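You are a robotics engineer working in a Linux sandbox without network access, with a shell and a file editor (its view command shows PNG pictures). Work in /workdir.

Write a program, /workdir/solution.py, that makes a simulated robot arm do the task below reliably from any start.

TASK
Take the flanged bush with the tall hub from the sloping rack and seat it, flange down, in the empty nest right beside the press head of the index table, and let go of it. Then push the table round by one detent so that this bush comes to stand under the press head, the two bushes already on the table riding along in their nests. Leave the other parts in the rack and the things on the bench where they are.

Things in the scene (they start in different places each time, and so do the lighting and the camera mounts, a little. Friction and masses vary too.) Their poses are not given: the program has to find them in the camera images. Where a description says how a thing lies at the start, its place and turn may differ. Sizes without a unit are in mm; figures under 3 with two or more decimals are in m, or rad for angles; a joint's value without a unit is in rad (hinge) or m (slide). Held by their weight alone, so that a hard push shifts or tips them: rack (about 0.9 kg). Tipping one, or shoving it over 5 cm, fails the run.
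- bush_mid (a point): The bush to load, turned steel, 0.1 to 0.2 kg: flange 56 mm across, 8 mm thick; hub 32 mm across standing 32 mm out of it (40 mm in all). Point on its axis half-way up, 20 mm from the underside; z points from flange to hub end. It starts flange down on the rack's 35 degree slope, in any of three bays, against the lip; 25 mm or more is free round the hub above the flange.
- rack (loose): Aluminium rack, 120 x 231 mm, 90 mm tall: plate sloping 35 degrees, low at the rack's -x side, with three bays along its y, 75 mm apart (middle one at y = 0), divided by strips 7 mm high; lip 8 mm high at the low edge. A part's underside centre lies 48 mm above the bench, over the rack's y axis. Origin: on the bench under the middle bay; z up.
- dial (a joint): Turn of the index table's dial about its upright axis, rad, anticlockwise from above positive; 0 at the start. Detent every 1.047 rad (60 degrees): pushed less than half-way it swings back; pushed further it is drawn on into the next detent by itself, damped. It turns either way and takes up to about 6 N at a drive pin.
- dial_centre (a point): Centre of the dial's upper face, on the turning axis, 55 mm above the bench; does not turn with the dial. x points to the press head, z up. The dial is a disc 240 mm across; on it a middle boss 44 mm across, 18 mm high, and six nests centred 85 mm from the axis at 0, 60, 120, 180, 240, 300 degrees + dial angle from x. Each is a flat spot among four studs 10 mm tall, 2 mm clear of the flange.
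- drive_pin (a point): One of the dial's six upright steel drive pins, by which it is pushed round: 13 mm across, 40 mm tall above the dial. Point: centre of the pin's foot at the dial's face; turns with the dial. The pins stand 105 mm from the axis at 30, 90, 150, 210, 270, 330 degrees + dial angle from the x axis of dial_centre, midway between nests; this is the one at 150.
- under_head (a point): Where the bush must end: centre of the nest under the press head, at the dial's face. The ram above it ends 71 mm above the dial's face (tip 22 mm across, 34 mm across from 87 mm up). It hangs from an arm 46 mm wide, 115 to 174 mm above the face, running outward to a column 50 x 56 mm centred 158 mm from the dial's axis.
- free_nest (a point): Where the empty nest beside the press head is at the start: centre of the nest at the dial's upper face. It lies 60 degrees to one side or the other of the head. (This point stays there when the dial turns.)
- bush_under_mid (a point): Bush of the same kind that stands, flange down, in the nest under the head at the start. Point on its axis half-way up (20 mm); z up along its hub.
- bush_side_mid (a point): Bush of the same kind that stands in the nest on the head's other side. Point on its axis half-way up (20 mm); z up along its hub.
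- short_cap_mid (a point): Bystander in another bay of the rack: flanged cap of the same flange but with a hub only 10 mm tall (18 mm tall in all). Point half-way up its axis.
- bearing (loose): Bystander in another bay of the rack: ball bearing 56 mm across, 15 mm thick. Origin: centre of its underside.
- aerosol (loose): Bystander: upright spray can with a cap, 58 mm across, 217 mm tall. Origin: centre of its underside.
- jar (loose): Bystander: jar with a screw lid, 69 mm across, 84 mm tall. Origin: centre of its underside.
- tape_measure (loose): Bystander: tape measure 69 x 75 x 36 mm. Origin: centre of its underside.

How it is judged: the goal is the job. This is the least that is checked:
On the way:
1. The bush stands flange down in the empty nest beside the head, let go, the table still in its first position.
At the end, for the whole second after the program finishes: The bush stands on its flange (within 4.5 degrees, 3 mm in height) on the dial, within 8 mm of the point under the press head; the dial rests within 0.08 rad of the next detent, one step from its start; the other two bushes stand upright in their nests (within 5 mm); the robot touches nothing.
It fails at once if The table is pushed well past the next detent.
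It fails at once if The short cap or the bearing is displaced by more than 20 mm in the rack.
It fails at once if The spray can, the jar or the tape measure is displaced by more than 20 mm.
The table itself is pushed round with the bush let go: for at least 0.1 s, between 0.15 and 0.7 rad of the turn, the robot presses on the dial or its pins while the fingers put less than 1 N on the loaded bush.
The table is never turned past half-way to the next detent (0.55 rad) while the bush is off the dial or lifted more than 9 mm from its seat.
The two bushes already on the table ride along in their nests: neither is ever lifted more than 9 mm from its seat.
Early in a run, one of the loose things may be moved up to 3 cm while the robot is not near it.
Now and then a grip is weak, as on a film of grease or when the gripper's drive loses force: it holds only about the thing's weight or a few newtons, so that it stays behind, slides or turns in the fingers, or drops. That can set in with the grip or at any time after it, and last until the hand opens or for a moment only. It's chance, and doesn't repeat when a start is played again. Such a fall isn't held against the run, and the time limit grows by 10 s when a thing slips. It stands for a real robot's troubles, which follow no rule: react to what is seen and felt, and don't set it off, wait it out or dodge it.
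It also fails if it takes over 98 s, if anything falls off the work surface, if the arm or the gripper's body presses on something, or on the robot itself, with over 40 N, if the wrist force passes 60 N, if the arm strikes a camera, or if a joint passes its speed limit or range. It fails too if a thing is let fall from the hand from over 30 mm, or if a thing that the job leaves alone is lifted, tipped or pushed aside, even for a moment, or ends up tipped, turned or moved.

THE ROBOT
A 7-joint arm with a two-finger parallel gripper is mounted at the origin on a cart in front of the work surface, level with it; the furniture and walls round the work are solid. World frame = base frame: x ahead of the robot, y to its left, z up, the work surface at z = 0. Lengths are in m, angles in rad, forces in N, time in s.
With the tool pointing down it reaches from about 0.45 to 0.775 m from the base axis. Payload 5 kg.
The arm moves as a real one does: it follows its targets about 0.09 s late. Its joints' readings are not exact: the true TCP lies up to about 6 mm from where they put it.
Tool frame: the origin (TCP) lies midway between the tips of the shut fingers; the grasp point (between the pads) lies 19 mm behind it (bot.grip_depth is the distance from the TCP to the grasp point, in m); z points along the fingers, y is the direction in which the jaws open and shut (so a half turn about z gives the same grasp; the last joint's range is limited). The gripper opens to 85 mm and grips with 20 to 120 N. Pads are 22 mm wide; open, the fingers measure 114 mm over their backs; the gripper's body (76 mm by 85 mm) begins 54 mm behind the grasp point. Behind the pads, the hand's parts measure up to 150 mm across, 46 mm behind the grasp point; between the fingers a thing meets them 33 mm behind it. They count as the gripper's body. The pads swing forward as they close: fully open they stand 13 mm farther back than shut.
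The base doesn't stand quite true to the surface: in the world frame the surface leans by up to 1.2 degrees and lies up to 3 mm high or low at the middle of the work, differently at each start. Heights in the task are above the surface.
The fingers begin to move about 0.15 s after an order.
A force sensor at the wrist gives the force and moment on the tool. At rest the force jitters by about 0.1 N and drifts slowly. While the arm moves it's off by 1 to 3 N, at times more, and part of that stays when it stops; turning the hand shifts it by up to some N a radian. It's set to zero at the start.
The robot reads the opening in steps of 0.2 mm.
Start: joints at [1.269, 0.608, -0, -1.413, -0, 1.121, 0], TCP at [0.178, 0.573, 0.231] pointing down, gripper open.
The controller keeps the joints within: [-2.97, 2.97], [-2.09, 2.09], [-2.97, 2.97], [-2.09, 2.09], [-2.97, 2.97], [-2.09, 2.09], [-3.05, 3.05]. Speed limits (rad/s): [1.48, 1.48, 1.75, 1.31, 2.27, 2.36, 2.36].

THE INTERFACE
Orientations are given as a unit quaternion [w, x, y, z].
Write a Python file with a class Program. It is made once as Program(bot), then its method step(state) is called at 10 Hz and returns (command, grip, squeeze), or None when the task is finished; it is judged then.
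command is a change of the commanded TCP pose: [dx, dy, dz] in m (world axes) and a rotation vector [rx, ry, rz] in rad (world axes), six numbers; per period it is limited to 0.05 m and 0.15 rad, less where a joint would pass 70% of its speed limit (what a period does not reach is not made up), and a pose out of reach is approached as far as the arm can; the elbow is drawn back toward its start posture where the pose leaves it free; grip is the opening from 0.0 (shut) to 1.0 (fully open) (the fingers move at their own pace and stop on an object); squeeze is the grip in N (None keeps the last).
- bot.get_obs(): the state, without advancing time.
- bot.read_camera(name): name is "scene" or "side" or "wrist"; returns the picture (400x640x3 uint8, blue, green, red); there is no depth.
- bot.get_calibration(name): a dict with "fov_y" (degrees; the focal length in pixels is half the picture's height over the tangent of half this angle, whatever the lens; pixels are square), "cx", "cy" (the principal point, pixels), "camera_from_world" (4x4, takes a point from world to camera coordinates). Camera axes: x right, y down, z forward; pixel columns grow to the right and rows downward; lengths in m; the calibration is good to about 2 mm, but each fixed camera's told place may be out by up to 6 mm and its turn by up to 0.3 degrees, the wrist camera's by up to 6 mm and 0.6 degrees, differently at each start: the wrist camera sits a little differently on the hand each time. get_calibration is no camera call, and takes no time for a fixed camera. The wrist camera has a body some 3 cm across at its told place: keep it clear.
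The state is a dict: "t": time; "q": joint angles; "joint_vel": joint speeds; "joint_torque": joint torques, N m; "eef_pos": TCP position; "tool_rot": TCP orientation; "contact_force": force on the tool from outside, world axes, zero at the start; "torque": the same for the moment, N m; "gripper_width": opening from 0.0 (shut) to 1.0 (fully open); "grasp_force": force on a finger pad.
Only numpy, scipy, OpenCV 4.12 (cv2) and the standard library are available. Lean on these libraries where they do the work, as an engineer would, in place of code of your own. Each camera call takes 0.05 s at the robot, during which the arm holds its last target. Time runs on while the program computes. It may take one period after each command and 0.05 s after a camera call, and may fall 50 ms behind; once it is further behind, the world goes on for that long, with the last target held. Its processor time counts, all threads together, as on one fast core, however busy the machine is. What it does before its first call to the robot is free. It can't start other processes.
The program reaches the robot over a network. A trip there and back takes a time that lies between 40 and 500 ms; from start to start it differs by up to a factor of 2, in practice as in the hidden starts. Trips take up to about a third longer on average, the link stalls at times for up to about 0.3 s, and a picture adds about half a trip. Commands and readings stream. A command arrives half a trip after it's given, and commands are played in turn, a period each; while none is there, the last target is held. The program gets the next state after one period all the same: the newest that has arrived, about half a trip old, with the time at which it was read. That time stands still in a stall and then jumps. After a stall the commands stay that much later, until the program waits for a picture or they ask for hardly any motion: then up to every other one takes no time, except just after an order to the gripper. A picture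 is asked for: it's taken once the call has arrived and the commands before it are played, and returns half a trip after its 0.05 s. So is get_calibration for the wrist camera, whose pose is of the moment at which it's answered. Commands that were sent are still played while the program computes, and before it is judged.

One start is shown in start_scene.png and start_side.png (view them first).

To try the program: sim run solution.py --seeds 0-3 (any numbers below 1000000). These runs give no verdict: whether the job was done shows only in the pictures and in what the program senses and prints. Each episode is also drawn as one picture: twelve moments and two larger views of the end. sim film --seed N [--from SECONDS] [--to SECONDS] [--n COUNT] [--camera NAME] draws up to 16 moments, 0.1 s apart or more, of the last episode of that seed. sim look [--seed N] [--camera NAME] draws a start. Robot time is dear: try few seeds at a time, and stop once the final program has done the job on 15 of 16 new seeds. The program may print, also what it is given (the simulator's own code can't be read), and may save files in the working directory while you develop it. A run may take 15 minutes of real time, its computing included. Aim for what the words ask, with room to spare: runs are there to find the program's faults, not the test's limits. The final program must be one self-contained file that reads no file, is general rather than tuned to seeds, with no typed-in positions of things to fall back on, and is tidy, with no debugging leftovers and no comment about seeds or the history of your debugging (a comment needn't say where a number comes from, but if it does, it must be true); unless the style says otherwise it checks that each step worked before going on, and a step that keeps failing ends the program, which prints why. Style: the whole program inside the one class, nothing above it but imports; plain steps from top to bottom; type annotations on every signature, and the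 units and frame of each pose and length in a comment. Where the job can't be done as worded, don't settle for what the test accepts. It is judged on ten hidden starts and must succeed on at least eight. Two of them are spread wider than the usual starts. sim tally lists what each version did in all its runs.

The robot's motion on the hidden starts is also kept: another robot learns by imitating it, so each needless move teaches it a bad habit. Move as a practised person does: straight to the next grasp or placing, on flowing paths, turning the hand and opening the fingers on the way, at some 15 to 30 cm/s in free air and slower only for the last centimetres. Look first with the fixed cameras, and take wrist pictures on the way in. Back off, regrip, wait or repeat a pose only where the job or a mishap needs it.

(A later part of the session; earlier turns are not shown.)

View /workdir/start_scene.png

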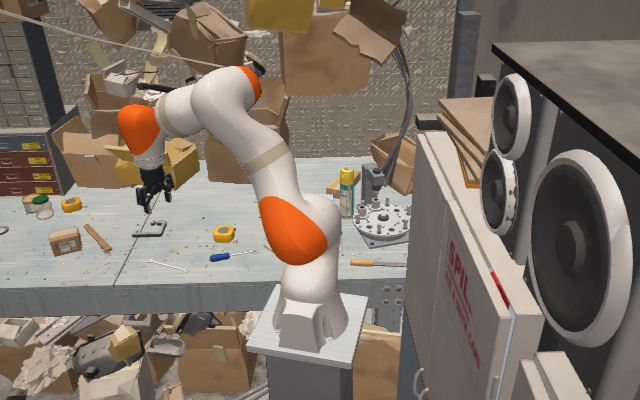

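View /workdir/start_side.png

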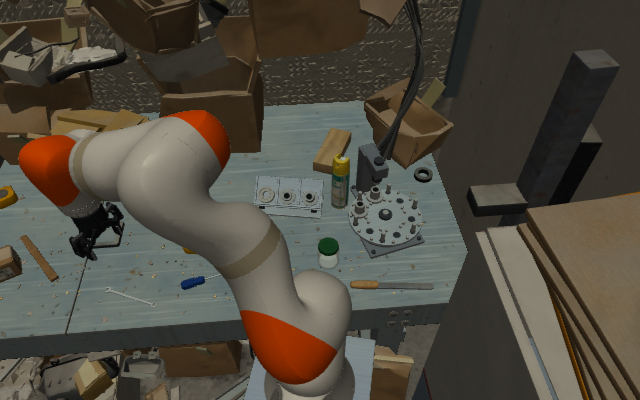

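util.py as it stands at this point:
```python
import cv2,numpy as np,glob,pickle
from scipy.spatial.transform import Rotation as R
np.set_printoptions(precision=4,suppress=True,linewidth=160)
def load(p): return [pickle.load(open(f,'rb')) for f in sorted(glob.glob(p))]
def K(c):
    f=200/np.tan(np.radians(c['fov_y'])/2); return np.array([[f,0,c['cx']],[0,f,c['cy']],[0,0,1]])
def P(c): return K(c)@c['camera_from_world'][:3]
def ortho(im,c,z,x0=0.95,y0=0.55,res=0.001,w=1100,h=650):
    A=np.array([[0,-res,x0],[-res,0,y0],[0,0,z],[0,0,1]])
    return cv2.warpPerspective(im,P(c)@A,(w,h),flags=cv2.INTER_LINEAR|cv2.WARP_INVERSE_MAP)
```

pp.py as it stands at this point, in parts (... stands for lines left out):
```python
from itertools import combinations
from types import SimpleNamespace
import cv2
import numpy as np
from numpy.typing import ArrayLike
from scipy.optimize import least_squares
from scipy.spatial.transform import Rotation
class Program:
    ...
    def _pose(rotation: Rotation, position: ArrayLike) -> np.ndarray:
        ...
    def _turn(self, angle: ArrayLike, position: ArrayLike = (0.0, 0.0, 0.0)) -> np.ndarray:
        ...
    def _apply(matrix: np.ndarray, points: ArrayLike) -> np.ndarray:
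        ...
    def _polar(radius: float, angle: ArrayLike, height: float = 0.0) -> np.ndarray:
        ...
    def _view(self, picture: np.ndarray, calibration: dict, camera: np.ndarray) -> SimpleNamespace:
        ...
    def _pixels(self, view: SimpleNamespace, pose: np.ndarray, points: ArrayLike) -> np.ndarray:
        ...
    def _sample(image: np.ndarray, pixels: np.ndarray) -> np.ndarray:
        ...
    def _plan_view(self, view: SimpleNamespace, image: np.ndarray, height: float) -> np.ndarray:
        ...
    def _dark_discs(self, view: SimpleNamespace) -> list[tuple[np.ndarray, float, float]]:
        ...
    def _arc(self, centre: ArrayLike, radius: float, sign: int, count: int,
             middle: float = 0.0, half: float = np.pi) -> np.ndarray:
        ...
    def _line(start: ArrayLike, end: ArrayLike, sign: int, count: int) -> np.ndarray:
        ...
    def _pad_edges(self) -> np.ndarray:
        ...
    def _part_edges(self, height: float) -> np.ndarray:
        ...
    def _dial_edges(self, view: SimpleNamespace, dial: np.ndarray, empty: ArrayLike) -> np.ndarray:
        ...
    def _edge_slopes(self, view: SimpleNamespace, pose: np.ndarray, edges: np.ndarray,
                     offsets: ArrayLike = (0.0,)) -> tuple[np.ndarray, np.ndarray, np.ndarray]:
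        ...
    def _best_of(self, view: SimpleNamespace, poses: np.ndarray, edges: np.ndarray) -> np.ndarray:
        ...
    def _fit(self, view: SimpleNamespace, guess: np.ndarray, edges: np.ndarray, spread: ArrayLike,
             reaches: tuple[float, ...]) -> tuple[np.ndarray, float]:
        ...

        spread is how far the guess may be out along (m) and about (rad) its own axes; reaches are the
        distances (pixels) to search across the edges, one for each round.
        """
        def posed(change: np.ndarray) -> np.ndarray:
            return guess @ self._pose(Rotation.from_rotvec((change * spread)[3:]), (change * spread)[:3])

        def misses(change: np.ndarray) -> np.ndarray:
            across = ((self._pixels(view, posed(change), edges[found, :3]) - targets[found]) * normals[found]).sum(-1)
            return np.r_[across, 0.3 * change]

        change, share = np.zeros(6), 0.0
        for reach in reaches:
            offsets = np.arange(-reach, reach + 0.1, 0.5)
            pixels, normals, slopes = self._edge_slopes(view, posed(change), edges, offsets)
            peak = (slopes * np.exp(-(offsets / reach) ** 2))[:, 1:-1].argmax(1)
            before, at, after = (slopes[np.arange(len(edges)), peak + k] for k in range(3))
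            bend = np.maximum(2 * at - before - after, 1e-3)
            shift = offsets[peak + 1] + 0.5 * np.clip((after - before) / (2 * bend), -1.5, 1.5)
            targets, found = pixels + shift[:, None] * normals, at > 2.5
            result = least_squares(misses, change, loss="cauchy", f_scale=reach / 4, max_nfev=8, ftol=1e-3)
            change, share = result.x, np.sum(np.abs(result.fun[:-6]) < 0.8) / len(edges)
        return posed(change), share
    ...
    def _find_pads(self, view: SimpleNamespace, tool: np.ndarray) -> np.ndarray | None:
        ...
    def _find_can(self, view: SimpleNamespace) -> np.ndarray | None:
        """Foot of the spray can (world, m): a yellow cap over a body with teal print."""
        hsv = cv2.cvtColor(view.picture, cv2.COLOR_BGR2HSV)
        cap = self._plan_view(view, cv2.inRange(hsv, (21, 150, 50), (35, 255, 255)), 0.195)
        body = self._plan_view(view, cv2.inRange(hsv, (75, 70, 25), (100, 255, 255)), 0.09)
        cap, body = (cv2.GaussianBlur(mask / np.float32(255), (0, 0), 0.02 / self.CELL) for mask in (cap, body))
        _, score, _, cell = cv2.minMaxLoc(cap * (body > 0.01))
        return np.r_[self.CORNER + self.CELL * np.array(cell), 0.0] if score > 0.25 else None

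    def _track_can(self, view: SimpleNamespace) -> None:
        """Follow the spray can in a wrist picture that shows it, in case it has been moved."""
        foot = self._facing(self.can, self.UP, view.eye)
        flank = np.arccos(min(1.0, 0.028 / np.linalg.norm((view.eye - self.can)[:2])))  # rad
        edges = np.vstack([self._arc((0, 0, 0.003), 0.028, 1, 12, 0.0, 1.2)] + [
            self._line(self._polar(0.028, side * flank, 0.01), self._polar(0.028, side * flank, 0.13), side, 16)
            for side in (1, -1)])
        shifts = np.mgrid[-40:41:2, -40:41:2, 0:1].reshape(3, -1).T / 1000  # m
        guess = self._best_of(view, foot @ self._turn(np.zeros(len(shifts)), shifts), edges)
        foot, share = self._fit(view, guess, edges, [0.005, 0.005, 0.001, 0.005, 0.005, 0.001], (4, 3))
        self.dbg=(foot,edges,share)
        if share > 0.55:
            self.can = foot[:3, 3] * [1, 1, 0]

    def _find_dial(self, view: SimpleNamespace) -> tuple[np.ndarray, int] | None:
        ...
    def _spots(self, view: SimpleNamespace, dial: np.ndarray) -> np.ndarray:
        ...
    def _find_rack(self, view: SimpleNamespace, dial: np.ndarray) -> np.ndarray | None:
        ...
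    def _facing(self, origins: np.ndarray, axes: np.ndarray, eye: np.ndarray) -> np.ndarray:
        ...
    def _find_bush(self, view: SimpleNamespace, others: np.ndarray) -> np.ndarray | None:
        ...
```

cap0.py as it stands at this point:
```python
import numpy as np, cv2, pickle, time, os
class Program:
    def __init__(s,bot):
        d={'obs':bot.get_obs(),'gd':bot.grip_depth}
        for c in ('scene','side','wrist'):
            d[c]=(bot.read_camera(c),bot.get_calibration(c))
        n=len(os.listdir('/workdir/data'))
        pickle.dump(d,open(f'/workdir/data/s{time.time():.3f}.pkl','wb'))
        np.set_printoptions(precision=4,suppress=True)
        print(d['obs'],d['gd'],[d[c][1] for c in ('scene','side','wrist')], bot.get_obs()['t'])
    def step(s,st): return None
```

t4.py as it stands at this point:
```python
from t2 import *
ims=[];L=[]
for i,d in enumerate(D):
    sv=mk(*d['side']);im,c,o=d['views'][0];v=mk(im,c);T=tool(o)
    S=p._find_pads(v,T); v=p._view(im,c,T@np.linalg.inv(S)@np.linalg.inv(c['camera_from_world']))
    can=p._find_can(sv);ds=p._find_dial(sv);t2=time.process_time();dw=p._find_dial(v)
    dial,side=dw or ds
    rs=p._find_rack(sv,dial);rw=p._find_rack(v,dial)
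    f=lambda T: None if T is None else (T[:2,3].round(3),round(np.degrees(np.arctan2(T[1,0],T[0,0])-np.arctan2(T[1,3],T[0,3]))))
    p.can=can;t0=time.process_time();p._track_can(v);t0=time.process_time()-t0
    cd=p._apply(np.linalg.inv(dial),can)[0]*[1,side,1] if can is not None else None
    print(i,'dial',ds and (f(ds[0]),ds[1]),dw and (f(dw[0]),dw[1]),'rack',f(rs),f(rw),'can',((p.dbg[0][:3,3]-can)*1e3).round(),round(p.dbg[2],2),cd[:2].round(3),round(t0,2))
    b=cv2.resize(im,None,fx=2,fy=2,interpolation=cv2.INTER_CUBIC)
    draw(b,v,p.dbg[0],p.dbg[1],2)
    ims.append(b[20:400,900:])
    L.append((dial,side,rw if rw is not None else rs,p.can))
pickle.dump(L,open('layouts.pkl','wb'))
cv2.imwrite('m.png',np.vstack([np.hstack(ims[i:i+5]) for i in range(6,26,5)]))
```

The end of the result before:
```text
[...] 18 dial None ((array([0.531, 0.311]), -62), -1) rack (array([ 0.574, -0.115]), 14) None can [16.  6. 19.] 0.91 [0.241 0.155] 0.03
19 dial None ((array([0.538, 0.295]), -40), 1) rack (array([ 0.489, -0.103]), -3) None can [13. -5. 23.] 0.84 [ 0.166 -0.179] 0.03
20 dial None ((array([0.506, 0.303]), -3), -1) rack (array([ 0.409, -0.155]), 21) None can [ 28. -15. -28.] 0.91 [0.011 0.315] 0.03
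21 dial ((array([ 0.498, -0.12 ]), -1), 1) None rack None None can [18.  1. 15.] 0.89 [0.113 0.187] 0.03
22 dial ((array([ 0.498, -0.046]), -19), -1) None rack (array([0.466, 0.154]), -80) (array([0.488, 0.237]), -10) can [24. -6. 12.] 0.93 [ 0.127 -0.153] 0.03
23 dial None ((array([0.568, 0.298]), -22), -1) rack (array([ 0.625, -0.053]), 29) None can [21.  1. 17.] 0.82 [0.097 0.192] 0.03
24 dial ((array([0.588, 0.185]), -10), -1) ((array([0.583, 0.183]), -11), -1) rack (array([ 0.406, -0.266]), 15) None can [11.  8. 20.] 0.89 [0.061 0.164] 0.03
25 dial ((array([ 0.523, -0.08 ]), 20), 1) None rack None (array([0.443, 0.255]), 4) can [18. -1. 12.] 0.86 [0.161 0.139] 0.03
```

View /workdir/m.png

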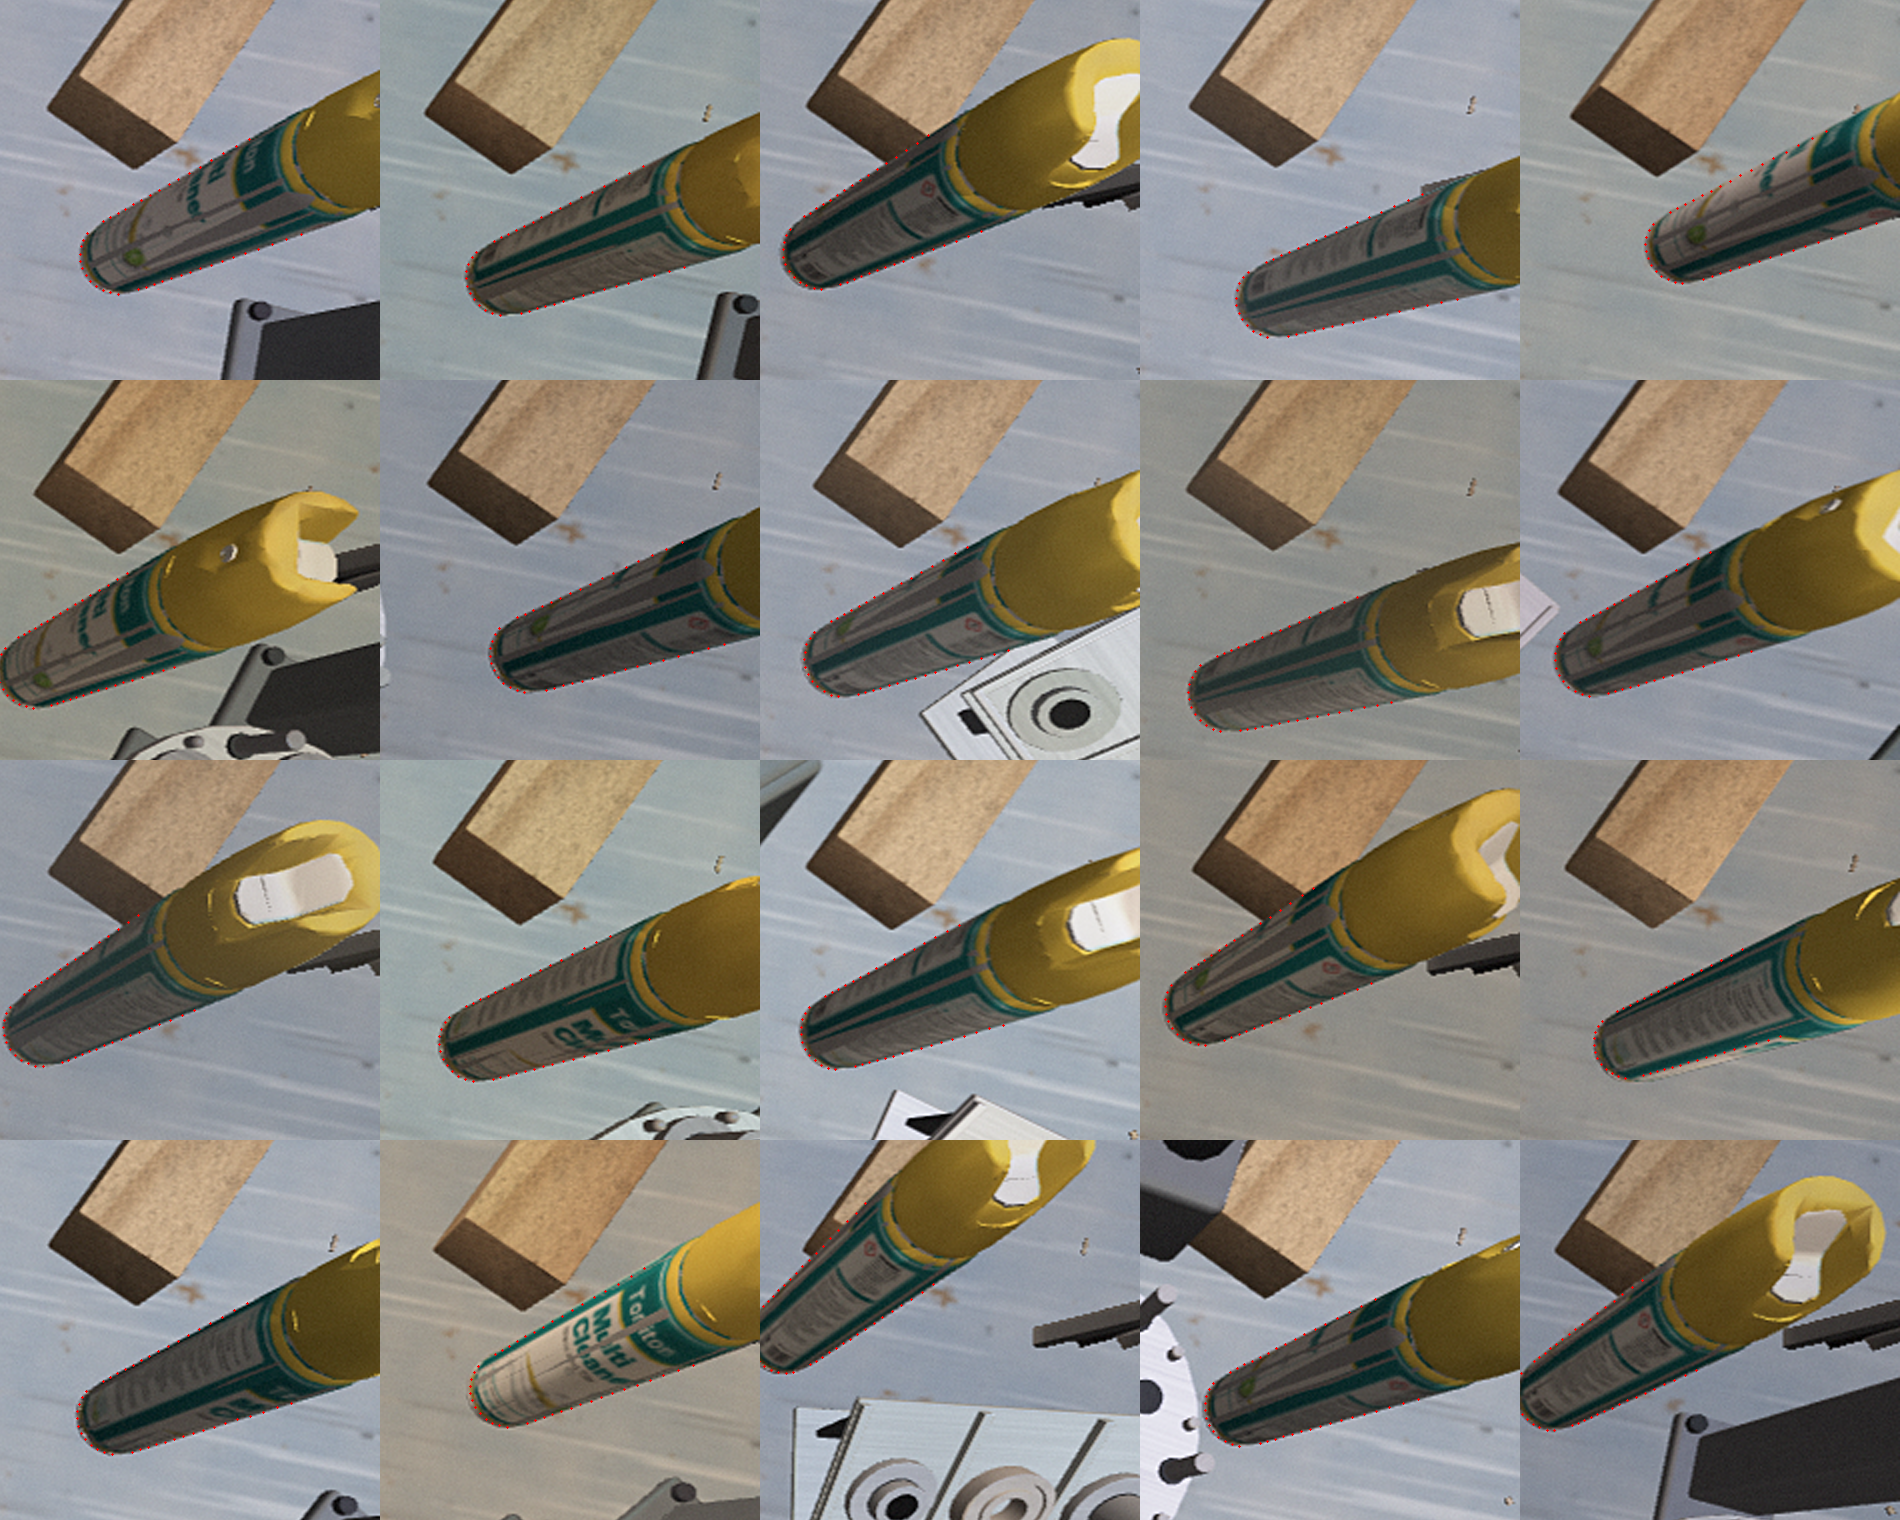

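```bash
cd /workdir; python3 - <<'E'
s=open('percep.txt').read()
s=s.replace("        self.dbg=(foot,edges,share)\n","").replace("0.028 / np","0.029 / np").replace("0.003), 0.028","0.003), 0.029").replace("_polar(0.028, side","_polar(0.029, side").replace("255, 255)), 0.195)","255, 255)), 0.18)")
s=s.replace("return np.r_[across, 0.3 * change]","return np.r_[soft * np.sign(across) * np.sqrt(np.log1p((across / soft) ** 2)), 0.5 * change]")
s=s.replace('''            result = least_squares(misses, change, loss="cauchy", f_scale=reach / 4, max_nfev=8, ftol=1e-3)
            change, share = result.x, np.sum(np.abs(result.fun[:-6]) < 0.8) / len(edges)
''','''            soft = reach / 3  # pixels; misses beyond this count for little
            change = least_squares(misses, change, max_nfev=8, ftol=1e-3).x
            share = np.sum(np.abs(across(change)) < max(0.8, soft)) / len(edges)
''')
s=s.replace('''        def misses(change: np.ndarray) -> np.ndarray:
            across = ((self._pixels(view, posed(change), edges[found, :3]) - targets[found]) * normals[found]).sum(-1)
            return np.r_[soft * np.sign(across) * np.sqrt(np.log1p((across / soft) ** 2)), 0.5 * change]
''','''        def across(change: np.ndarray) -> np.ndarray:
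            return ((self._pixels(view, posed(change), edges[:, :3]) - targets) * normals).sum(-1)[found]

        def misses(change: np.ndarray) -> np.ndarray:
            miss = across(change) / soft
            return np.r_[soft * np.sign(miss) * np.sqrt(np.log1p(miss ** 2)), 0.5 * change]
''')
open('percep.txt','w').write(s)
E
cat > main.txt <<'E'
from collections.abc import Callable, Generator
from itertools import combinations, product
from types import SimpleNamespace
from typing import Any

import cv2
import numpy as np
from numpy.typing import ArrayLike
from scipy.interpolate import BSpline
from scipy.optimize import least_squares
from scipy.spatial.transform import Rotation


class Program:
    """Loads the tall bush from the rack into the free nest, then pushes the table on by one detent.

    Lengths are in m, angles in rad, forces in N. A pose is a 4x4 matrix. "World" is the robot's base frame;
    the dial frame is that of dial_centre; the bush frame has its origin under the flange and z along the hub;
    in the tool frame the wrist camera sits on the +x side. Steps are generators: one command for each period.
    """

    UP = np.array([0.0, 0.0, 1.0])
    DOWN = np.diag([1.0, -1.0, -1.0, 1.0])  # tool pointing down in a z-up frame, camera on that frame's +x side

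    DETENT = np.pi / 3  # rad
    DIAL_HEIGHT = 0.055  # m above the bench
    NEST_CIRCLE, PIN_CIRCLE = 0.085, 0.105  # m from the dial's axis
    BUSH_HEIGHT, CAP_HEIGHT, BORE_RADIUS = 0.040, 0.018, 0.010  # m

    # The press as boxes (dial frame, m): ram, arm with its knob, column; lower corner, then upper corner.
    PRESS = np.array([[(0.068, -0.017, 0.071), (0.102, 0.017, 0.115)],
                      [(0.058, -0.023, 0.115), (0.186, 0.023, 0.195)],
                      [(0.130, -0.028, -0.055), (0.186, 0.028, 0.174)]])
    # The hand as balls (tool frame, m; centre, radius): fingers, knuckles, body, wrist, camera, held bush.
    HAND = np.array([(0, 0.030, -0.012, 0.016), (0, 0.040, -0.040, 0.022), (0, 0.052, -0.068, 0.023),
                     (0, -0.030, -0.012, 0.016), (0, -0.040, -0.040, 0.022), (0, -0.052, -0.068, 0.023),
                     (0, 0, -0.100, 0.048), (0, 0, -0.140, 0.046), (0, 0, -0.180, 0.048), (0, 0, -0.220, 0.060),
                     (0, 0, -0.300, 0.095), (0.068, -0.005, -0.142, 0.026), (0, 0, 0.005, 0.030)])

    CELL, CORNER, CELLS = 0.004, np.array([0.25, -0.6]), (175, 300)  # plan views: cell and corner (world, m), size

    SPEED, TURN_RATE = 0.25, 1.15  # m/s and rad/s in free air
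    SQUEEZE, BUMP = 40.0, 12.0  # N: grip on the hub; force that counts as running into something
    STROKE = 0.085  # m, the gripper's full opening
    HOVER = 0.050  # m from the dial's face up to the carried flange, just over pins and hubs
    TRIES = 4

    def __init__(self, bot: Any) -> None:
        self.bot = bot
        self.state = bot.get_obs()
        self.tool = self._tool_now()  # commanded TCP pose, world, m
        self.opening = self.STROKE  # commanded, m
        self.lens = bot.get_calibration("wrist")
        self.mount = np.linalg.inv(self.lens["camera_from_world"] @ self.tool)  # wrist camera, tool frame, m
        self.mount_checked = False
        self.can = None  # foot of the spray can, world, m
        self.dial = None  # dial frame at the start, world, m
        self.side = 0  # +1 if the free nest lies anticlockwise of the press head, -1 if clockwise
        self.script = self._job()

    def step(self, state: dict) -> tuple[np.ndarray, float, float] | None:
        self.state = state
        try:
            return next(self.script, None)
        except RuntimeError as reason:
            print(f"Stopped: {reason}")
            return None

    # ------------------------------------------------------------------ the job

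    def _job(self) -> Generator:
        place = yield from self._survey()  # where to look for the bush, world, m
        for _ in range(self.TRIES):
            bush = yield from self._locate_bush(place)
            if self._is_seated(bush):
                break
            held = yield from self._pick(bush)
            if held is not None and (yield from self._seat(held)):
                break
            place = yield from self._back_off()
        else:
            raise RuntimeError(f"the bush is not in its nest after {self.TRIES} tries")
        for _ in range(self.TRIES):
            if (yield from self._index()):
                print("Done: the bush stands under the press head.")
                return
        raise RuntimeError(f"the table has not gone on to the next detent after {self.TRIES} pushes")

    def _survey(self) -> Generator:
        """Find can, index table and rack; returns the rack's pose (world, m).

        The arm hides part of the bench from the side camera, so the wrist camera looks on the way in.
        """
        calibration = self.bot.get_calibration("side")
        side_view = self._view(self.bot.read_camera("side"), calibration,
                               np.linalg.inv(calibration["camera_from_world"]))
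        self.can = self._find_can(side_view)
        if self.can is None:
            raise RuntimeError("the spray can, which the hand must pass, is not to be seen")
        table, rack = self._find_dial(side_view), None
        for bearing in (0.42, 0.0, -0.42):  # rad about the base, sweeping across the bench
            # The press stands beyond the dial, so the hand tips farther outward while that is being sought.
            tip, reach = (0.17, 0.46) if table else (0.33, 0.49)  # rad; m from the base axis
            outlook = self._pose(Rotation.from_rotvec([0, -tip, 0]), (reach, 0, 0.29))
            yield from self._move([self._turn(bearing) @ outlook @ self.DOWN])
            view = yield from self._look()
            self._track_can(view)
            table = self._find_dial(view) or table
            if table:
                self.dial, self.side = table
                for source in (view, side_view):
                    rack = self._find_rack(source, self.dial) if rack is None else rack
                if rack is not None:
                    return rack
        raise RuntimeError("the rack is not to be seen" if table else "the index table is not to be seen")

    def _locate_bush(self, place: np.ndarray) -> Generator:
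        """Look down on a place (pose in the world, m) for the bush; returns its pose (world, m)."""
        taken = self._apply(self.dial, self._polar(self.NEST_CIRCLE, np.array([0, -self.side * self.DETENT])))
        for height in (0.18, 0.30):  # of the TCP, world, m; from higher up the camera sees farther round
            spins = np.arange(-np.pi, np.pi, np.pi / 12)
            shifts = np.linspace(0, 0.08, 5)[:, None] * place[:3, 3] * [1, 1, 0] / np.hypot(*place[:2, 3])
            looks = np.vstack([place @ self._turn(spins) @ self.DOWN] * 9)
            away = np.repeat(np.vstack([shifts, -shifts[1:]]), len(spins), axis=0)  # world, m
            looks[:, :3, 3] = np.r_[place[:2, 3], height] + away
            costs = self._strain(looks) + 0.02 * np.abs(np.tile(spins, 9)) + 0.2 * np.linalg.norm(away, axis=1)
            yield from self._move(self._route([], looks[costs.argmin()]))
            view = yield from self._look()
            self._track_can(view)
            bush = self._find_bush(view, taken)
            if bush is not None:
                return bush
        raise RuntimeError("the bush is not to be seen standing hub up")

    def _pick(self, bush: np.ndarray) -> Generator:
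        """Grip the hub of the bush (pose in the world, m); returns its pose in the tool frame (m), or None.

        The hand stays upright over the slope, which keeps the arm in reach and its wrist bent. The bush then
        sits askew between the pads, and the hand leans away from the press when the bush is set upright.
        """
        bush = self._facing(bush[:3, 3], bush[:3, 2], bush[:3, 3] + self.UP)  # x up the slope
        spins, skews = np.array(list(product(np.radians(np.arange(-180, 180, 10)),
                                             np.radians(np.arange(20, 46, 5))))).T
        on_hub = self._pose(Rotation.from_euler("ZY", np.c_[spins, skews]), (0, 0, 0.027))  # bush frame, m
        grasps = bush @ on_hub @ self.DOWN @ self._turn(0.0, (0, 0, 0.010))
        turning = np.abs(self._coordinates(grasps)[:, 5] - self._coordinates(self.tool)[5])
        leaning = np.arccos(np.clip(-grasps[:, 2, 2], -1, 1))
        grasp = grasps[np.argmin(self._strain(grasps) + 0.05 * leaning + 0.02 * skews + 0.004 * turning)]

        self.opening = 0.060
        way_in = [grasp @ self._turn(0.0, (0, 0, -back)) for back in (0.075, 0.035, 0.0)]
        if not (yield from self._move(way_in, arrive=0.04, stop_if=self._bump_watch())):
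            print("The hand met something on its way to the bush.")
            return None
        yield from self._set_fingers(0.0)
        if not self._holding():
            print("The fingers did not close on the hub.")
            return None
        return np.linalg.inv(grasp) @ bush @ self._turn(spins[np.argmin(np.abs(grasps - grasp).sum((1, 2)))])

    def _seat(self, held: np.ndarray) -> Generator:
        """Carry the bush (pose in the tool frame, m) to the free nest and let go; True if it is seen seated."""
        bearings = np.radians(np.arange(90, 181, 5))  # of the camera's side of the hand, from the dial's x axis
        nests = self._turn(self.side * bearings, self._polar(self.NEST_CIRCLE, self.side * self.DETENT))  # dial frame
        seats = self.dial @ nests @ np.linalg.inv(held)
        costs = self._strain(seats) + self._strain(self._raised(seats, self.HOVER)) + 0.02 * np.abs(bearings - 2.1)
        nest, seat = nests[costs.argmin()], seats[costs.argmin()]
        carry = self._route([self._raised(self.tool, 0.10)], self._raised(seat, self.HOVER), swell=0.02)
        if not (yield from self._move(carry, leave=0.08, stop_if=lambda: not self._holding())):
            print("The bush slipped out of the fingers.")
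            return False

        # Bush and dial are measured in one picture, so errors of the arm and the camera mount drop out.
        view = yield from self._look()
        held = self._find_held(view, held)
        if held is None or not self._holding():
            print("The bush is no longer in the fingers.")
            return False
        self._refine_dial(view, self.side * np.arange(1, 5))
        seat = self._raised(self.dial @ nest @ np.linalg.inv(held), 0.0005)
        bumped = self._bump_watch()
        way_down = [self._raised(seat, height) for height in (0.035, 0.020, 0.0)]
        arrived = yield from self._move(way_down, arrive=0.015, stop_if=lambda: bumped() or not self._holding())
        if not arrived:
            print("The bush did not go down into the nest.")

        yield from self._set_fingers(0.052)
        yield from self._move([self._raised(self.tool, self.HOVER)], leave=0.08)
        view = yield from self._look()
        return True

    def _back_off(self) -> Generator:
        """Open the hand and rise clear; returns the place (pose in the world, m) where the bush was last."""
        place = self._turn(self._coordinates(self.tool)[5], self.state["eef_pos"])
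        self.opening = self.STROKE
        yield from self._move([self._raised(self.tool, 0.04)])
        return place

    def _is_seated(self, bush: np.ndarray) -> bool:
        """Whether a bush pose (world, m) is upright and down in the free nest."""
        bush = np.linalg.inv(self.dial) @ bush  # dial frame
        miss = bush[:3, 3] - self._polar(self.NEST_CIRCLE, self.side * self.DETENT)
        return bool(np.hypot(*miss[:2]) < 0.005 and abs(miss[2]) < 0.005 and bush[2, 2] > np.cos(0.09))

    def _index(self) -> Generator:
        """Push a drive pin on the robot's side past half-way with the shut fingers; True if the table went on."""
        def behind_pin(turned: float, height: float) -> np.ndarray:
            """TCP pose (world, m) at a height (m) over the dial, against the pin with the dial turned (rad)."""
            pin = self.dial @ self._turn(self.side * (2.5 * self.DETENT - turned))
            return pin @ self._turn(0.0, (self.PIN_CIRCLE, self.side * 0.015, height)) @ self.DOWN

        self.opening = 0.0
        way_in = self._route([], behind_pin(-0.16, 0.085))[:-1]
        way_in += [behind_pin(-0.16, 0.085), behind_pin(-0.16, 0.04), behind_pin(-0.15, 0.02)]
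        push = [behind_pin(turned, 0.02) for turned in np.arange(-0.05, 0.76, 0.1)]
        way_out = [behind_pin(0.76, 0.06), behind_pin(0.76, 0.14)]
        yield from self._move(way_in + push + way_out, creep=0.08)
        view = yield from self._look()
        return True

    # ------------------------------------------------------------------ moving and feeling

    def _tool_now(self) -> np.ndarray:
        """TCP pose as last read (world, m)."""
        return self._pose(Rotation.from_quat(self.state["tool_rot"], scalar_first=True), self.state["eef_pos"])

    def _command(self, pose: np.ndarray) -> tuple[np.ndarray, float, float]:
        """One period's command, taking the TCP on to a pose (world, m)."""
        turn = Rotation.from_matrix(pose[:3, :3] @ self.tool[:3, :3].T).as_rotvec()
        change, self.tool = np.r_[pose[:3, 3] - self.tool[:3, 3], turn], pose
        return change, self.opening / self.STROKE, self.SQUEEZE

    def _move(self, waypoints: list[np.ndarray], leave: float = SPEED, arrive: float = SPEED, creep: float = SPEED,
              stop_if: Callable[[], bool] | None = None) -> Generator:
        """Follow a smooth curve along waypoints (TCP poses, world, m) to the last; False if stop_if cut it short.

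        Speeds (m/s): leave at the start, arrive at the end, creep wherever the TCP is down among the drive pins.
        """
        curve = self._curve(waypoints)
        knots = np.linspace(0, 1, 300)
        points = curve(knots)
        lengths = np.linalg.norm(np.diff(points[:, :3], axis=0), axis=1)  # m
        turns = np.linalg.norm(np.diff(points[:, 3:], axis=0), axis=1)  # rad
        gone = np.cumsum(lengths)
        speeds = np.minimum.reduce([leave + 5 * gone, arrive + 3 * (gone[-1] - gone), np.full(len(gone), self.SPEED),
                                    creep + 4 * np.maximum(points[1:, 2] - self.DIAL_HEIGHT - 0.035, 0)])
        times = np.r_[0, np.cumsum(np.maximum(lengths / speeds, turns / self.TURN_RATE))]  # s
        periods = np.arange(int(np.ceil(times[-1] / 0.1)) + 3)
        pace = np.minimum(np.minimum(periods + 1, periods[::-1] + 0.5), 3.5)  # eases in and out
        for pose in self._poses(curve(np.interp(np.cumsum(pace) / pace.sum() * times[-1], times, knots))):
            if stop_if and stop_if():
                return False
            yield self._command(pose)
        return True

    def _set_fingers(self, opening: float) -> Generator:
        """Open or close the fingers (m) with the arm at rest, and wait until they have done so."""
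        self.opening = opening
        widths = [self.state["gripper_width"] * self.STROKE]  # m
        for _ in range(30):
            read_at = self.state["t"]
            yield self._command(self.tool)
            if self.state["t"] > read_at:
                widths.append(self.state["gripper_width"] * self.STROKE)
                moved, still = abs(widths[-1] - widths[0]) > 0.004, abs(widths[-1] - widths[-2]) < 0.0007
                if abs(widths[-1] - opening) < 0.008 or (moved and still):
                    return

    def _holding(self) -> bool:
        """Whether the fingers stand as far apart as the hub is wide."""
        return 0.027 < self.state["gripper_width"] * self.STROKE < 0.037

    def _bump_watch(self) -> Callable[[], bool]:
        """A test for whether the wrist force has changed, since now, as in a collision."""
        at_rest = np.array(self.state["contact_force"])
        return lambda: bool(np.linalg.norm(self.state["contact_force"] - at_rest) > self.BUMP)

    def _look(self) -> Generator:
        """Take a wrist picture at the end of a move; returns its view.

        The first one that shows the open pads clearly also tells how the camera really sits on the hand.
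        """
        picture = self.bot.read_camera("wrist")
        self.state = self.bot.get_obs()
        for _ in range(10):
            if np.abs(self.state["joint_vel"]).max() < 0.025:
                break
            yield self._command(self.tool)
        self.tool = self._tool_now()
        view = self._view(picture, self.lens, self.tool @ self.mount)
        if not self.mount_checked and self.state["gripper_width"] > 0.99:
            seen = self._find_pads(view, self.tool)
            if seen is not None:
                self.mount, self.mount_checked = np.linalg.inv(seen) @ self.tool @ self.mount, True
                view = self._view(picture, self.lens, self.tool @ self.mount)
        return view

    # ------------------------------------------------------------------ planning

    def _raised(self, pose: np.ndarray, height: float) -> np.ndarray:
        """A pose or stack of poses (world, m) moved straight up by height (m)."""
        return self._turn(0.0, height * self.UP) @ pose

    def _coordinates(self, poses: np.ndarray) -> np.ndarray:
        """TCP poses (world, m) as x, y, z (m), lean about x and y, and yaw (rad) within the last joint's one turn."""
        lean_x, lean_y, yaw = Rotation.from_matrix((poses @ self.DOWN)[..., :3, :3]).as_euler("XYZ").T
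        bearing = np.arctan2(poses[..., 1, 3], poses[..., 0, 3])
        yaw = bearing + (yaw - bearing + np.pi) % (2 * np.pi) - np.pi
        return np.concatenate([poses[..., :3, 3], np.stack([lean_x, lean_y, yaw], -1)], -1)

    def _poses(self, coordinates: np.ndarray) -> np.ndarray:
        """TCP poses (world, m) from their coordinates."""
        return self._pose(Rotation.from_euler("XYZ", coordinates[..., 3:]), coordinates[..., :3]) @ self.DOWN

    def _curve(self, waypoints: list[np.ndarray]) -> BSpline:
        """Coordinates from the commanded pose (at 0) to the last waypoint (at 1), drawn toward the others (world, m)."""
        points = self._coordinates(np.array([self.tool, *waypoints]))
        points[:, 5] = np.unwrap(points[:, 5], discont=1.8 * np.pi)
        degree = min(3, len(points) - 1)
        return BSpline(np.r_[[0] * degree, np.linspace(0, 1, len(points) - degree + 1), [1] * degree], points, degree)

    def _route(self, lead: list[np.ndarray], goal: np.ndarray, swell: float = 0.0) -> list[np.ndarray]:
        """Waypoints (world, m) by the lead ones to a goal, bowed inward or up as far as can and press demand.

        swell is the least that the middle of the way is raised (m).
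        """
        start, end = self._coordinates(np.array([(lead or [self.tool])[-1], goal]))
        straight = start + np.array([[1 / 3], [2 / 3]]) * (end - start)
        inward = -straight[:, :2] / np.linalg.norm(straight[:, :2], axis=1, keepdims=True)
        routes = []
        for first, second, rise in product((0, 0.05, 0.11), (0, 0.05, 0.11), (0, 0.05, 0.12)):  # m
            between = straight + np.c_[inward * [[first], [second]], [swell + rise] * 2, np.zeros((2, 3))]
            routes.append([*lead, *self._poses(between), goal])
        points = np.array([self._curve(route)(np.linspace(0, 1, 25)) for route in routes])
        strain = self._strain(self._poses(points.reshape(-1, 6))).reshape(len(routes), -1)
        length = np.linalg.norm(np.diff(points[..., :3], axis=1), axis=-1).sum(1)
        return routes[np.argmin(length + strain.sum(1))]

    def _strain(self, poses: np.ndarray) -> np.ndarray:
        """For each TCP pose (world, m), a cost for being near the can or the press or hard for the arm to take."""
        balls, radii = self._apply(poses, self.HAND[:, :3]), self.HAND[:, 3]  # world, m
        beside, over = np.linalg.norm((balls - self.can)[..., :2], axis=-1) - 0.029, balls[..., 2] - 0.217
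        can_gap = np.hypot(np.maximum(beside, 0), np.maximum(over, 0)) + np.minimum(np.maximum(beside, over), 0) - radii
        local = self._apply(np.linalg.inv(self.dial) @ poses, self.HAND[:, :3])[:, :, None]  # dial frame, m
        press_gap = np.linalg.norm(local - np.clip(local, self.PRESS[:, 0], self.PRESS[:, 1]), axis=-1).min(-1) - radii

        # The arm with its elbow up: shoulder 0.36 m high, upper arm 0.42 m, forearm 0.40 m, wrist to TCP 0.30 m.
        wrist = poses[:, :3, 3] - 0.30 * poses[:, :3, 2] - 0.36 * self.UP  # from the shoulder, m
        span = np.linalg.norm(wrist, axis=1)
        pitch = np.arccos(wrist[:, 2] / span) + np.arccos(np.clip((span ** 2 - 0.0164) / (0.8 * span), -1, 1))
        forearm = Rotation.from_euler("ZY", np.c_[np.arctan2(wrist[:, 1], wrist[:, 0]), pitch])
        hand = Rotation.from_matrix(poses[:, :3, :3] * [-1, -1, 1])
        roll, bend, spin = np.abs((forearm.inv() * hand).as_euler("ZYZ")).T  # joints 5, 6 and 7, rad

        shortfalls = [0.035 - can_gap.min(1), 0.025 - press_gap.min(1), 3 * (0.425 - span), 3 * (span - 0.78),
                      0.1 * (0.4 - bend), 0.2 * (roll - 2.5), 0.2 * (spin - 2.7)]  # m, or weighted as such
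        return 100 * (np.maximum(shortfalls, 0) ** 2).sum(0)

E
cat > tail.txt <<'E'

    def _find_held(self, view: SimpleNamespace, expected: np.ndarray) -> np.ndarray | None:
        return expected

    def _refine_dial(self, view: SimpleNamespace, empty: ArrayLike) -> None:
        """Measure the dial's pose again from close by; empty lists the numbers of the empty nests."""
        edges = self._dial_edges(view, self.dial, empty)
        pixels = self._pixels(view, self.dial, edges[:, :3])
        edges = edges[((pixels > 0) & (pixels < (640, 290))).all(1)]
        grid = np.mgrid[-18:19:3, -18:19:3, -8:9:8, -40:41:40].reshape(4, -1).T / 1000  # dial frame: m, and rad
        guess = self._best_of(view, self.dial @ self._turn(grid[:, 3], grid[:, :3]), edges)
        self.dial, share = self._fit(view, guess, edges, [0.005] * 3 + [0.01, 0.01, 0.03], (8, 4, 2))
E
cat main.txt percep.txt tail.txt > solution.py
cat > mkdev.py <<'E'
import sys
s=open('solution.py').read().replace('class Program:','class Base:')
s+='''
import pickle,time
np.set_printoptions(precision=4,suppress=True,linewidth=170)
class Program(Base):
    def __init__(s,bot):
        s.log=[];s.pics=[];s.t0=time.time();super().__init__(bot)
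    def _look(s):
        cmd=s.tool.copy()
        v=yield from super()._look()
        s.pics.append(dict(im=v.picture,tool=s.tool.copy(),mount=s.mount.copy(),lens=s.lens,dial=s.dial,side=s.side,can=s.can,t=s.state['t'],held=getattr(s,'_held',None),w=s.state['gripper_width']))
        e=np.linalg.inv(cmd)@s.tool
        print('look',len(s.pics)-1,'t',round(s.state['t'],1),'trackerr',round(1e3*np.linalg.norm(e[:3,3]),1),round(np.degrees(Rotation.from_matrix(e[:3,:3]).magnitude()),1),'q',np.round(s.state['q'],2))
        return v
    def _seat(s,held):
        s._held=held
        return (yield from super()._seat(held))
    def _find_held(s,v,e):
        r=super()._find_held(v,e)
        if r is not None:
            d=np.linalg.inv(e)@r;print('  held change',(d[:3,3]*1e3).round(1),Rotation.from_matrix(d[:3,:3]).as_rotvec(degrees=True).round(1))
        return r
    def _is_seated(s,b):
        r=super()._is_seated(b);l=np.linalg.inv(s.dial)@b
        print('  bush',b[:3,3],'tilt',np.degrees(np.arccos(l[2,2])).round(1),'miss',((l[:3,3]-s._polar(.085,s.side*np.pi/3))*1e3).round(1),r)
        return r
    def step(s,st):
        try: r=super().step(st)
        except Exception:
            import traceback;print(traceback.format_exc());r=None
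        s.log.append((st,s.tool.copy(),s.opening))
        if r is None:
            n=f'/workdir/data/r{s.t0:.2f}.pkl';print(n)
            pickle.dump(dict(log=s.log,pics=s.pics),open(n,'wb'))
        return r
'''
open('dev.py','w').write(s)
E
python3 mkdev.py
cat > t6.py <<'E'
from util import *
from solution import Program
import time
p=Program.__new__(Program)
for i,(dial,side,rack,can) in enumerate(pickle.load(open('layouts.pkl','rb'))):
    if rack is None: continue
    p.dial,p.side,p.can=dial,side,can
    p.tool=p._turn(0,rack[:3,3]*[1,1,0]+[0,0,.062])@(rack*[1,1,1,0]+np.diag([0,0,0,1]))@p.DOWN
    G=p._pose(R.from_euler('y',.61),(0,0,.027))@p.DOWN@p._turn(0.,(0,0,.01));held=np.linalg.inv(G)
    b=np.radians(np.arange(90,181,5));nests=p._turn(side*b,p._polar(.085,side*np.pi/3));seats=dial@nests@G
    st=p._strain(seats)+p._strain(p._raised(seats,.05));k=(st+.02*abs(b-2.1)).argmin()
    t=time.process_time();r=p._route([p._raised(p.tool,.1)],p._raised(seats[k],.05),.02);t=time.process_time()-t
    c=p._curve(r)(np.linspace(0,1,50));s=p._strain(p._poses(c))
    sh=lambda x:np.round(np.sqrt(x/100)*1e3)
    print(i,np.degrees(b[k]).round(),sh(st[k]/2),'path',sh(s.max()),s.argmax(),'zmax',c[:,2].max().round(3),'len',np.linalg.norm(np.diff(c[:,:3],axis=0),axis=1).sum().round(2),np.linalg.norm(c[0,:3]-c[-1,:3]).round(2),'yaw',c[[0,-1],5].round(1),round(t,3))
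E
python3 t6.py
```

```text
0 120.0 1.0 path 4.0 40 zmax 0.165 len 0.36 0.3 yaw [-0.3 -1.6] 0.013
1 120.0 1.0 path 29.0 45 zmax 0.161 len 0.54 0.43 yaw [ 0.3 -2. ] 0.012
2 120.0 1.0 path 13.0 46 zmax 0.164 len 0.64 0.57 yaw [-0.2  2.1] 0.011
3 120.0 1.0 path 1.0 49 zmax 0.164 len 0.53 0.47 yaw [0.3 2.1] 0.011
4 120.0 1.0 path 2.0 49 zmax 0.166 len 0.53 0.46 yaw [ 0.1 -2. ] 0.012
5 140.0 9.0 path 9.0 49 zmax 0.163 len 0.32 0.24 yaw [-0.   2.4] 0.012
6 120.0 1.0 path 40.0 45 zmax 0.165 len 0.64 0.55 yaw [ 0.4 -1.8] 0.012
7 120.0 1.0 path 30.0 46 zmax 0.164 len 0.69 0.6 yaw [-0.1 -1.9] 0.012
8 120.0 1.0 path 2.0 49 zmax 0.166 len 0.42 0.35 yaw [-0.2 -2.1] 0.011
9 120.0 2.0 path 2.0 49 zmax 0.164 len 0.52 0.46 yaw [ 0.3 -2.1] 0.012
10 120.0 1.0 path 2.0 49 zmax 0.164 len 0.56 0.5 yaw [-0.6  1.8] 0.013
11 120.0 1.0 path 3.0 48 zmax 0.163 len 0.54 0.45 yaw [ 0.8 -2.1] 0.011
12 120.0 2.0 path 2.0 44 zmax 0.165 len 0.39 0.32 yaw [-0.2 -2. ] 0.012
13 105.0 1.0 path 1.0 49 zmax 0.165 len 0.44 0.35 yaw [-0.5 -2.1] 0.011
14 120.0 1.0 path 1.0 49 zmax 0.164 len 0.6 0.54 yaw [-0.2 -1.8] 0.012
15 120.0 1.0 path 11.0 46 zmax 0.159 len 0.61 0.53 yaw [-0.2 -2.3] 0.013
16 140.0 16.0 path 23.0 47 zmax 0.165 len 0.45 0.35 yaw [ 0.9 -2. ] 0.012
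17 120.0 1.0 path 5.0 46 zmax 0.163 len 0.65 0.59 yaw [-0.1 -2.5] 0.011
18 95.0 1.0 path 2.0 49 zmax 0.165 len 0.42 0.35 yaw [ 0.  -2.1] 0.012
19 120.0 0.0 path 30.0 46 zmax 0.166 len 0.57 0.47 yaw [-0.3  1.8] 0.013
20 120.0 0.0 path 0.0 49 zmax 0.164 len 0.52 0.45 yaw [-0.  -1.6] 0.011
22 120.0 1.0 path 28.0 44 zmax 0.267 len 0.55 0.37 yaw [ 0.3 -2.4] 0.011
23 135.0 2.0 path 7.0 45 zmax 0.164 len 0.38 0.29 yaw [ 0.4 -2.2] 0.011
24 165.0 39.0 path 39.0 49 zmax 0.165 len 0.52 0.45 yaw [-0.3 -2.7] 0.011
25 120.0 1.0 path 1.0 49 zmax 0.164 len 0.36 0.29 yaw [0.6 2.2] 0.011
```

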